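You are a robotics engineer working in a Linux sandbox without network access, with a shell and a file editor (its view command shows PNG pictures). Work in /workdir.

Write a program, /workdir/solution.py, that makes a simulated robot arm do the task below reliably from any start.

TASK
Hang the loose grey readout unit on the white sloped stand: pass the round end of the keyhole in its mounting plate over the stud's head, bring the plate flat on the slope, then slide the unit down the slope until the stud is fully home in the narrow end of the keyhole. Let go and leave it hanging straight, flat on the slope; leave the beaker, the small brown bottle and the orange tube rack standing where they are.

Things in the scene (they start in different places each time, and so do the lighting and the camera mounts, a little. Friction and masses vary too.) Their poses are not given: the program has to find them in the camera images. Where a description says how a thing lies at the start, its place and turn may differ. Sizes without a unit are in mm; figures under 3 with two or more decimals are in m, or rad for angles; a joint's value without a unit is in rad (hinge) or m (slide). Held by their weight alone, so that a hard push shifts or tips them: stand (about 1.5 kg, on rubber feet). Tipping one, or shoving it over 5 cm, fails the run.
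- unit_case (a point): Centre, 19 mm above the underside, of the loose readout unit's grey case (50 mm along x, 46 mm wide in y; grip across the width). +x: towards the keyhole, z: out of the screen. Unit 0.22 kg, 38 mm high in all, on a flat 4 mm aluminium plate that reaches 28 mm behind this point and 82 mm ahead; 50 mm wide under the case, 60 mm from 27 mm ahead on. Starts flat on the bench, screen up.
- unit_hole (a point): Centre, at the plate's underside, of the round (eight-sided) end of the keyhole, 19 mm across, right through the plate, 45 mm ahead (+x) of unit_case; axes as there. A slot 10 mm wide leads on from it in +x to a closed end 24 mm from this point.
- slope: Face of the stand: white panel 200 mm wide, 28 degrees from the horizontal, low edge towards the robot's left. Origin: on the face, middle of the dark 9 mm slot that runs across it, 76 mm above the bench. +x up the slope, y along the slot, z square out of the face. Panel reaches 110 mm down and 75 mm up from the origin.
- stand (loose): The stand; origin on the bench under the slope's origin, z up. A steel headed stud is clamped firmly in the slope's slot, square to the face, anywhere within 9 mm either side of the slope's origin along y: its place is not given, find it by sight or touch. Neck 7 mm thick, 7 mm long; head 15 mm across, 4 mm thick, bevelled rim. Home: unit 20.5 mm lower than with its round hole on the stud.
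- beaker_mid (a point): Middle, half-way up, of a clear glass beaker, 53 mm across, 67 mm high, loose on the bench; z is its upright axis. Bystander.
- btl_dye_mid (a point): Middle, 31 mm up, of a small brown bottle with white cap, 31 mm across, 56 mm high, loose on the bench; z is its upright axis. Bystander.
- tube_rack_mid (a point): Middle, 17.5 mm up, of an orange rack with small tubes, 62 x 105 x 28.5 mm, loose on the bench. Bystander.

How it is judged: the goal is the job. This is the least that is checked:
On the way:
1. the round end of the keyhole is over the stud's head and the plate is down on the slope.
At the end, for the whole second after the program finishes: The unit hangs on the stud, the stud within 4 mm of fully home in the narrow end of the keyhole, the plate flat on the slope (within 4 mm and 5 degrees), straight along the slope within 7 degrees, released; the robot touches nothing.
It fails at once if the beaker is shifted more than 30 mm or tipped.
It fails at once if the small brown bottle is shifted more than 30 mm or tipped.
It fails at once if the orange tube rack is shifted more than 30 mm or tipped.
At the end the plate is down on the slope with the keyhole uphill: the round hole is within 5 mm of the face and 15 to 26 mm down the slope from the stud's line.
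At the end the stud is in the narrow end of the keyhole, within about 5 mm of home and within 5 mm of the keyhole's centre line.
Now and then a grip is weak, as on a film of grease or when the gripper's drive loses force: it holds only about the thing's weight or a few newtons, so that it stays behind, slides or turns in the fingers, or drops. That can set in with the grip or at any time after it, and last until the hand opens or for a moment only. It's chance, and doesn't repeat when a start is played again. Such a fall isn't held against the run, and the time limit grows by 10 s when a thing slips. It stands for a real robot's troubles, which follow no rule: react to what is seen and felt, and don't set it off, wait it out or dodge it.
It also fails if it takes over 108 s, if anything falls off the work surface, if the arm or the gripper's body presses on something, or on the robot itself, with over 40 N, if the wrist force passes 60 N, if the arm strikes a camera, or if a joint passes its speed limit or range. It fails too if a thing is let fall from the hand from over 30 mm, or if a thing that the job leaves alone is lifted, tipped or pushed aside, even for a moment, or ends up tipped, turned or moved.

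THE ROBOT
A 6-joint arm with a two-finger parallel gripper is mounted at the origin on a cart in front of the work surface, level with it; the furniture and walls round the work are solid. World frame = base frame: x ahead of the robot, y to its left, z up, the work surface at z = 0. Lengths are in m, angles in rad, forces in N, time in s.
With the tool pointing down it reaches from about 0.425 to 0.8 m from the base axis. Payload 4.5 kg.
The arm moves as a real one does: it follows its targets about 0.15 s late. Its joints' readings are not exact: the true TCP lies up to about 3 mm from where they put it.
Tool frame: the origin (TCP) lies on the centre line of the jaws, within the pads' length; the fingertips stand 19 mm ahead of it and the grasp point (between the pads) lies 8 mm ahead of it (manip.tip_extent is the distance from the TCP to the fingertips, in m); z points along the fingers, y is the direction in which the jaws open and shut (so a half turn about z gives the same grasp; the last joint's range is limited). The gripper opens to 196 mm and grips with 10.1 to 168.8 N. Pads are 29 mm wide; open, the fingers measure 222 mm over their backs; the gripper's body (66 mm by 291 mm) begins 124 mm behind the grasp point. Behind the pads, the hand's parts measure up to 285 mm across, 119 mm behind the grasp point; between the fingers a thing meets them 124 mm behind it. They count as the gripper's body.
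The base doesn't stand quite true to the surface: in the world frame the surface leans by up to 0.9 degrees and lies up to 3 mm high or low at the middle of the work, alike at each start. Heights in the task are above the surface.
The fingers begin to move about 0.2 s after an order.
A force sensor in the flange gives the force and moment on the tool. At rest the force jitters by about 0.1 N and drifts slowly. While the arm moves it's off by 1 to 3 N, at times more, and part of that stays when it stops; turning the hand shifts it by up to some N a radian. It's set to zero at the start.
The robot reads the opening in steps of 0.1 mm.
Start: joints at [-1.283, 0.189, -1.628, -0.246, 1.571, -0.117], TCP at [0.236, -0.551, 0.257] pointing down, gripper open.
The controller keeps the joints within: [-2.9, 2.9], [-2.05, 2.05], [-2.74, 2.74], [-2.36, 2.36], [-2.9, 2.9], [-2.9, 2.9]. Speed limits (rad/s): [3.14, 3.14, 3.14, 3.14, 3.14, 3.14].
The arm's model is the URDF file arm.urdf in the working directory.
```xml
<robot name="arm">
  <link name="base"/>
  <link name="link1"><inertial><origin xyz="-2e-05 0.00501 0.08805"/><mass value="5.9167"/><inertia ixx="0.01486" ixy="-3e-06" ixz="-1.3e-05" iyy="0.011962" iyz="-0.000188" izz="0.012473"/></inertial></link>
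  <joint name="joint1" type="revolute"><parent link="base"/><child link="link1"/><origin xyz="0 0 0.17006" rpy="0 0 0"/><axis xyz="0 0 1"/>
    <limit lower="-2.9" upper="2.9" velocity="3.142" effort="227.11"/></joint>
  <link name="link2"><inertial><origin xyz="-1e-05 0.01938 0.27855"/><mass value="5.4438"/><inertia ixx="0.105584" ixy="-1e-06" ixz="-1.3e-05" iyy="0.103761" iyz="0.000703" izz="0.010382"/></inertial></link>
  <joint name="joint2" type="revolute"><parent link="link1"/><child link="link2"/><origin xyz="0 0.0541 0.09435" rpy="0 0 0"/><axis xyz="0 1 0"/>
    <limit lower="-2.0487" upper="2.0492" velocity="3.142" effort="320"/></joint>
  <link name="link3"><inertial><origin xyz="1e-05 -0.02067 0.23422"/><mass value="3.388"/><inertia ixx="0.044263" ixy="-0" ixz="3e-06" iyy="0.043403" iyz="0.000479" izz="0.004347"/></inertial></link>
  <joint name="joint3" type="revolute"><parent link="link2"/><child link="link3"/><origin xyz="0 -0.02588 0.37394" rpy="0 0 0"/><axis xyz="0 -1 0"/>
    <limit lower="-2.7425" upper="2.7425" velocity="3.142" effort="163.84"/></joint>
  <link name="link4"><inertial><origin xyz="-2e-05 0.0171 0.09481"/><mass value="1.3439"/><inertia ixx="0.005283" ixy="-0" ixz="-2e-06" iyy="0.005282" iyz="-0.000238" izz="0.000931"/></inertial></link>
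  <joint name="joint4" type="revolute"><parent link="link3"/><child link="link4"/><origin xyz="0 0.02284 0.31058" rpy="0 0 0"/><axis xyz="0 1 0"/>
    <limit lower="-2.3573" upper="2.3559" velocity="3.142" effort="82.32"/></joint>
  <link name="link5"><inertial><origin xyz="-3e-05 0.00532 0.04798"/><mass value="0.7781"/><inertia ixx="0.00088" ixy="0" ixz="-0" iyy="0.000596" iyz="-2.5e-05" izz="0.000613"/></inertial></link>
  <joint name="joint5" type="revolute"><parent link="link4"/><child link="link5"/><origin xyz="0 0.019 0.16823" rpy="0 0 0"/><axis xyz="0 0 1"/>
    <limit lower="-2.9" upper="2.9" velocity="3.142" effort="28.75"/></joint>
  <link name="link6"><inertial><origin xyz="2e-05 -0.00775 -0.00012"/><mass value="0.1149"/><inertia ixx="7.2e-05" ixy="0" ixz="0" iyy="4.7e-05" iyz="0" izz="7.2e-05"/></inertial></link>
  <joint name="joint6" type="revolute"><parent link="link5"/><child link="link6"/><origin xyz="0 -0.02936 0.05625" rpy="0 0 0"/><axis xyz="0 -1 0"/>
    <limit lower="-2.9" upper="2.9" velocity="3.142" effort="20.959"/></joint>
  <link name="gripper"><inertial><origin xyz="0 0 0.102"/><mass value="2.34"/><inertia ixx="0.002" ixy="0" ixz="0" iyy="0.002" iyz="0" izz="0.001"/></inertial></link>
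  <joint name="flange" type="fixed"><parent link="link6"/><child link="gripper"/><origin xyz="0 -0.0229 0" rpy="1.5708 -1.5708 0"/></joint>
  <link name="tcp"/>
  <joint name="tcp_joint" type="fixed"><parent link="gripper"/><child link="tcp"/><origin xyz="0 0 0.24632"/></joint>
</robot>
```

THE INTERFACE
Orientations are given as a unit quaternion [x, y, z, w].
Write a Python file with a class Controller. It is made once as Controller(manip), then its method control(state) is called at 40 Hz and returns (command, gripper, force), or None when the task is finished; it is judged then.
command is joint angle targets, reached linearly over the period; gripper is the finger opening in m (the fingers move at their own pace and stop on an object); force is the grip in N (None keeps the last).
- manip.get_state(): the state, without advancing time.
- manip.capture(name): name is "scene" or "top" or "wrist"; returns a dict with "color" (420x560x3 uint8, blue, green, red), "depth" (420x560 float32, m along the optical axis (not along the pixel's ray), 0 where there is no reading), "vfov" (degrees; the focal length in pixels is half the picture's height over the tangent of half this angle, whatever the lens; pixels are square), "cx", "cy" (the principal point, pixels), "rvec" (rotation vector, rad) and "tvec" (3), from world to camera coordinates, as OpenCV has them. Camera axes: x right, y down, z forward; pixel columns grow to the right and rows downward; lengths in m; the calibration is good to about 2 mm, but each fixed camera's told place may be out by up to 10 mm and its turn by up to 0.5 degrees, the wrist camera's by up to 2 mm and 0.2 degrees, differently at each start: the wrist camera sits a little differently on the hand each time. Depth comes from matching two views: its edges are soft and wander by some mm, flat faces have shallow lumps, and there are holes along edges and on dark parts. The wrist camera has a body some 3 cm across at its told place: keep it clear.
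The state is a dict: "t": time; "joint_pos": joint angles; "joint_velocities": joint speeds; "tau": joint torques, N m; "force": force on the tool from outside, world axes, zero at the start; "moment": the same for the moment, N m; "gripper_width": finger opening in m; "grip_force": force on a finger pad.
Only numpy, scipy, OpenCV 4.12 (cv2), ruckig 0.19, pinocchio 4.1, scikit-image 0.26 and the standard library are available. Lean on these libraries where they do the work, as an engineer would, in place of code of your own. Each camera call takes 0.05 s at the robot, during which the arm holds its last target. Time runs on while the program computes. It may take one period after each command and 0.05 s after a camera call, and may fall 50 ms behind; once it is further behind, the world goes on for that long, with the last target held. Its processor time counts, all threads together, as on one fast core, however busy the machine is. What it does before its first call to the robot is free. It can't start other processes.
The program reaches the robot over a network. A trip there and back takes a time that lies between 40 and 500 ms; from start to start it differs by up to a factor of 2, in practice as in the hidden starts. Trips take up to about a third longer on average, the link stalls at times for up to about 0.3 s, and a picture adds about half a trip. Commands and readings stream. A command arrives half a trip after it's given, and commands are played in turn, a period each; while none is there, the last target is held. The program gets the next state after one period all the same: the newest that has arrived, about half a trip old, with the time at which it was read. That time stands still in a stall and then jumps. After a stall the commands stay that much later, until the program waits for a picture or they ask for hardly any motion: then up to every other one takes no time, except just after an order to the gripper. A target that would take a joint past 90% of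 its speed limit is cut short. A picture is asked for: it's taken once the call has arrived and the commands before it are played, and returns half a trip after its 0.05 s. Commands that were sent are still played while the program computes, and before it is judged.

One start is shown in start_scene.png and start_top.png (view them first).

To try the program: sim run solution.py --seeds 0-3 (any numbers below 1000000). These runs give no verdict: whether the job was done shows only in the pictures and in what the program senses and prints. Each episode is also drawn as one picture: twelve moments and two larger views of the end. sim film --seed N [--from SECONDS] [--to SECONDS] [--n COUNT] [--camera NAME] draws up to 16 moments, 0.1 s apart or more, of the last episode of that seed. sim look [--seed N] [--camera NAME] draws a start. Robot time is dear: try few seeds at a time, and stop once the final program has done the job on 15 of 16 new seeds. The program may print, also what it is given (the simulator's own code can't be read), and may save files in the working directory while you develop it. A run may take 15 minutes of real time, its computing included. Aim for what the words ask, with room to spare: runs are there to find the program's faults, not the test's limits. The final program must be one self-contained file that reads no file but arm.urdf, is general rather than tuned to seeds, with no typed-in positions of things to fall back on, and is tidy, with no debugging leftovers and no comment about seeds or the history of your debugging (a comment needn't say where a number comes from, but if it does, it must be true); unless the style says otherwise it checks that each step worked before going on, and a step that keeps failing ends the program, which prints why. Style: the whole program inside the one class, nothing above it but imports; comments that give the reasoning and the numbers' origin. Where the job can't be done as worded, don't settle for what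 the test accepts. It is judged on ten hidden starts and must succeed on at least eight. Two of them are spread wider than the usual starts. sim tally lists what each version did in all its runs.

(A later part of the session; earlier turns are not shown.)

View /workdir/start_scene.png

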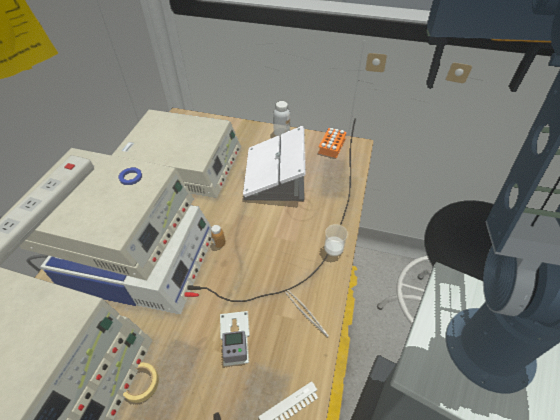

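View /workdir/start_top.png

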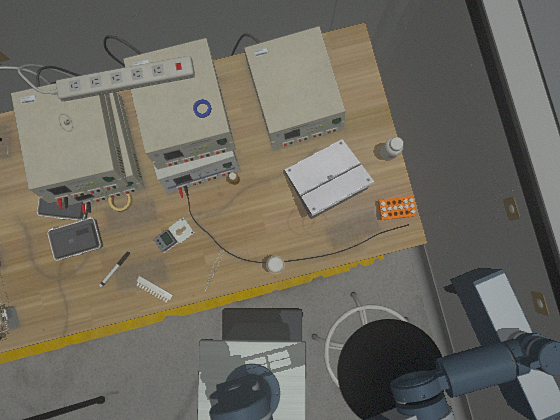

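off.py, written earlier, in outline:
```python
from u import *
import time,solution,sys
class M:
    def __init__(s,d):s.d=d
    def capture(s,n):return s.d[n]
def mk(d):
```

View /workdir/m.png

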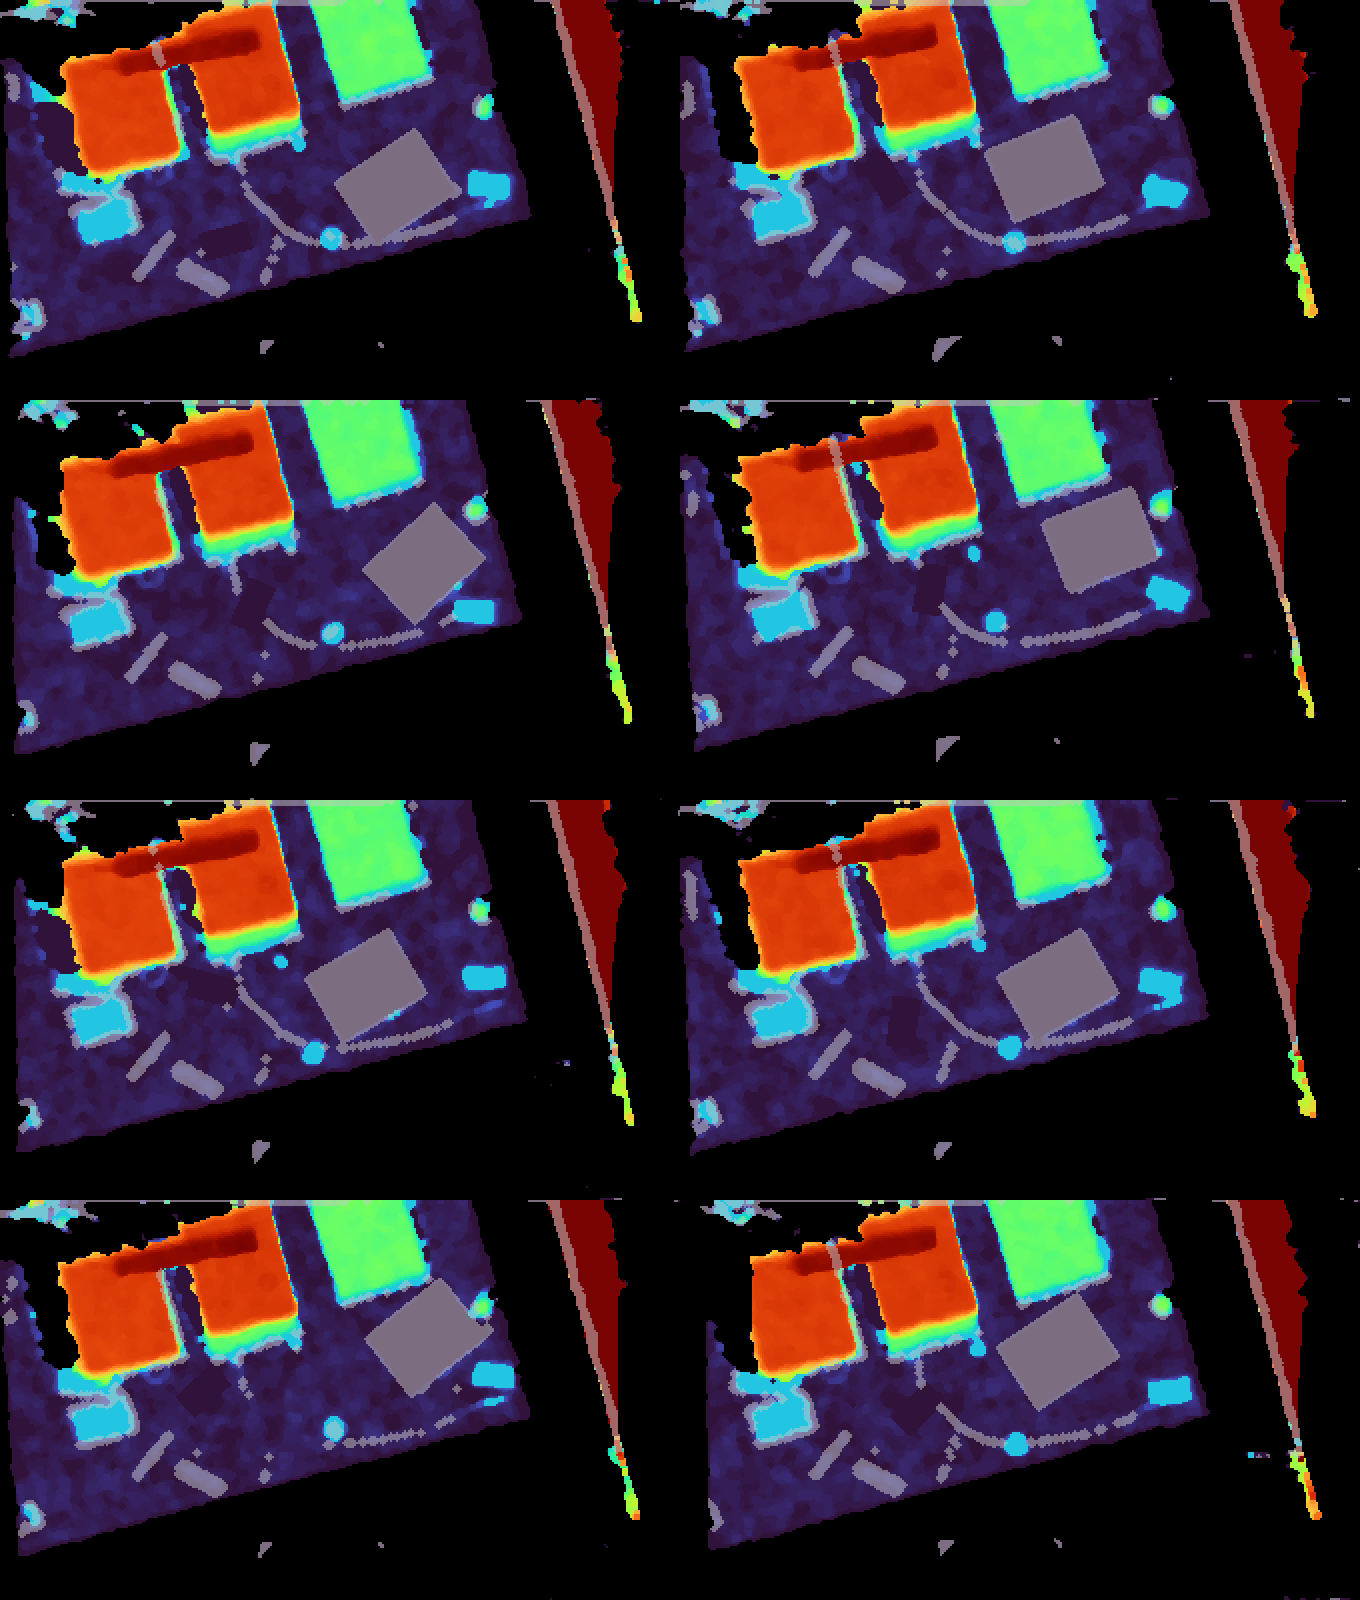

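```bash
cd /workdir; cat > cal1.py <<'E'
from off import *
d=pickle.load(open(sorted(glob.glob('d/c*'))[0],'rb'));c=mk(d);out=[]
for f in sorted(glob.glob('d/e*')):
    C,L=pickle.load(open(f,'rb'));C={c['tag']:c for c in C}
    for k in ('grip','lift'):
      c.manip.d['wrist']=C[k];v=c.capture('wrist');u=c.find_unit(v)
      xs=np.arange(.09,-.03,-.0001);ys=np.arange(.033,-.033,-.0001)
      o=ortho(C[k],u,xs,ys,.004);o[640:]=ortho(C[k],u,xs,ys,.038)[640:]
      px=lambda x,y:(int(round((.033-y)*1e4)),int(round((.09-x)*1e4)))
      for p in c.edge_points:cv2.circle(o,px(*p[:2]),1,(0,0,255),-1)
      a=np.pi/8+np.arange(8)*np.pi/4;r=.0095/np.cos(np.pi/8)
      for pl in ([(.045+r*np.cos(t),r*np.sin(t)) for t in a],[(.05,.005),(.069,.005),(.069,-.005),(.05,-.005)],[(.027,.03),(.082,.03),(.082,-.03),(.027,-.03)],[(.025,.023),(-.025,.023),(-.025,-.023),(.025,-.023)]):
        cv2.polylines(o,[np.array([px(*p) for p in pl])],True,(255,0,0),1)
      out.append(o)
cv2.imwrite('m.png',np.hstack(out[1:]))
E
python3 cal1.py
```

View /workdir/m.png

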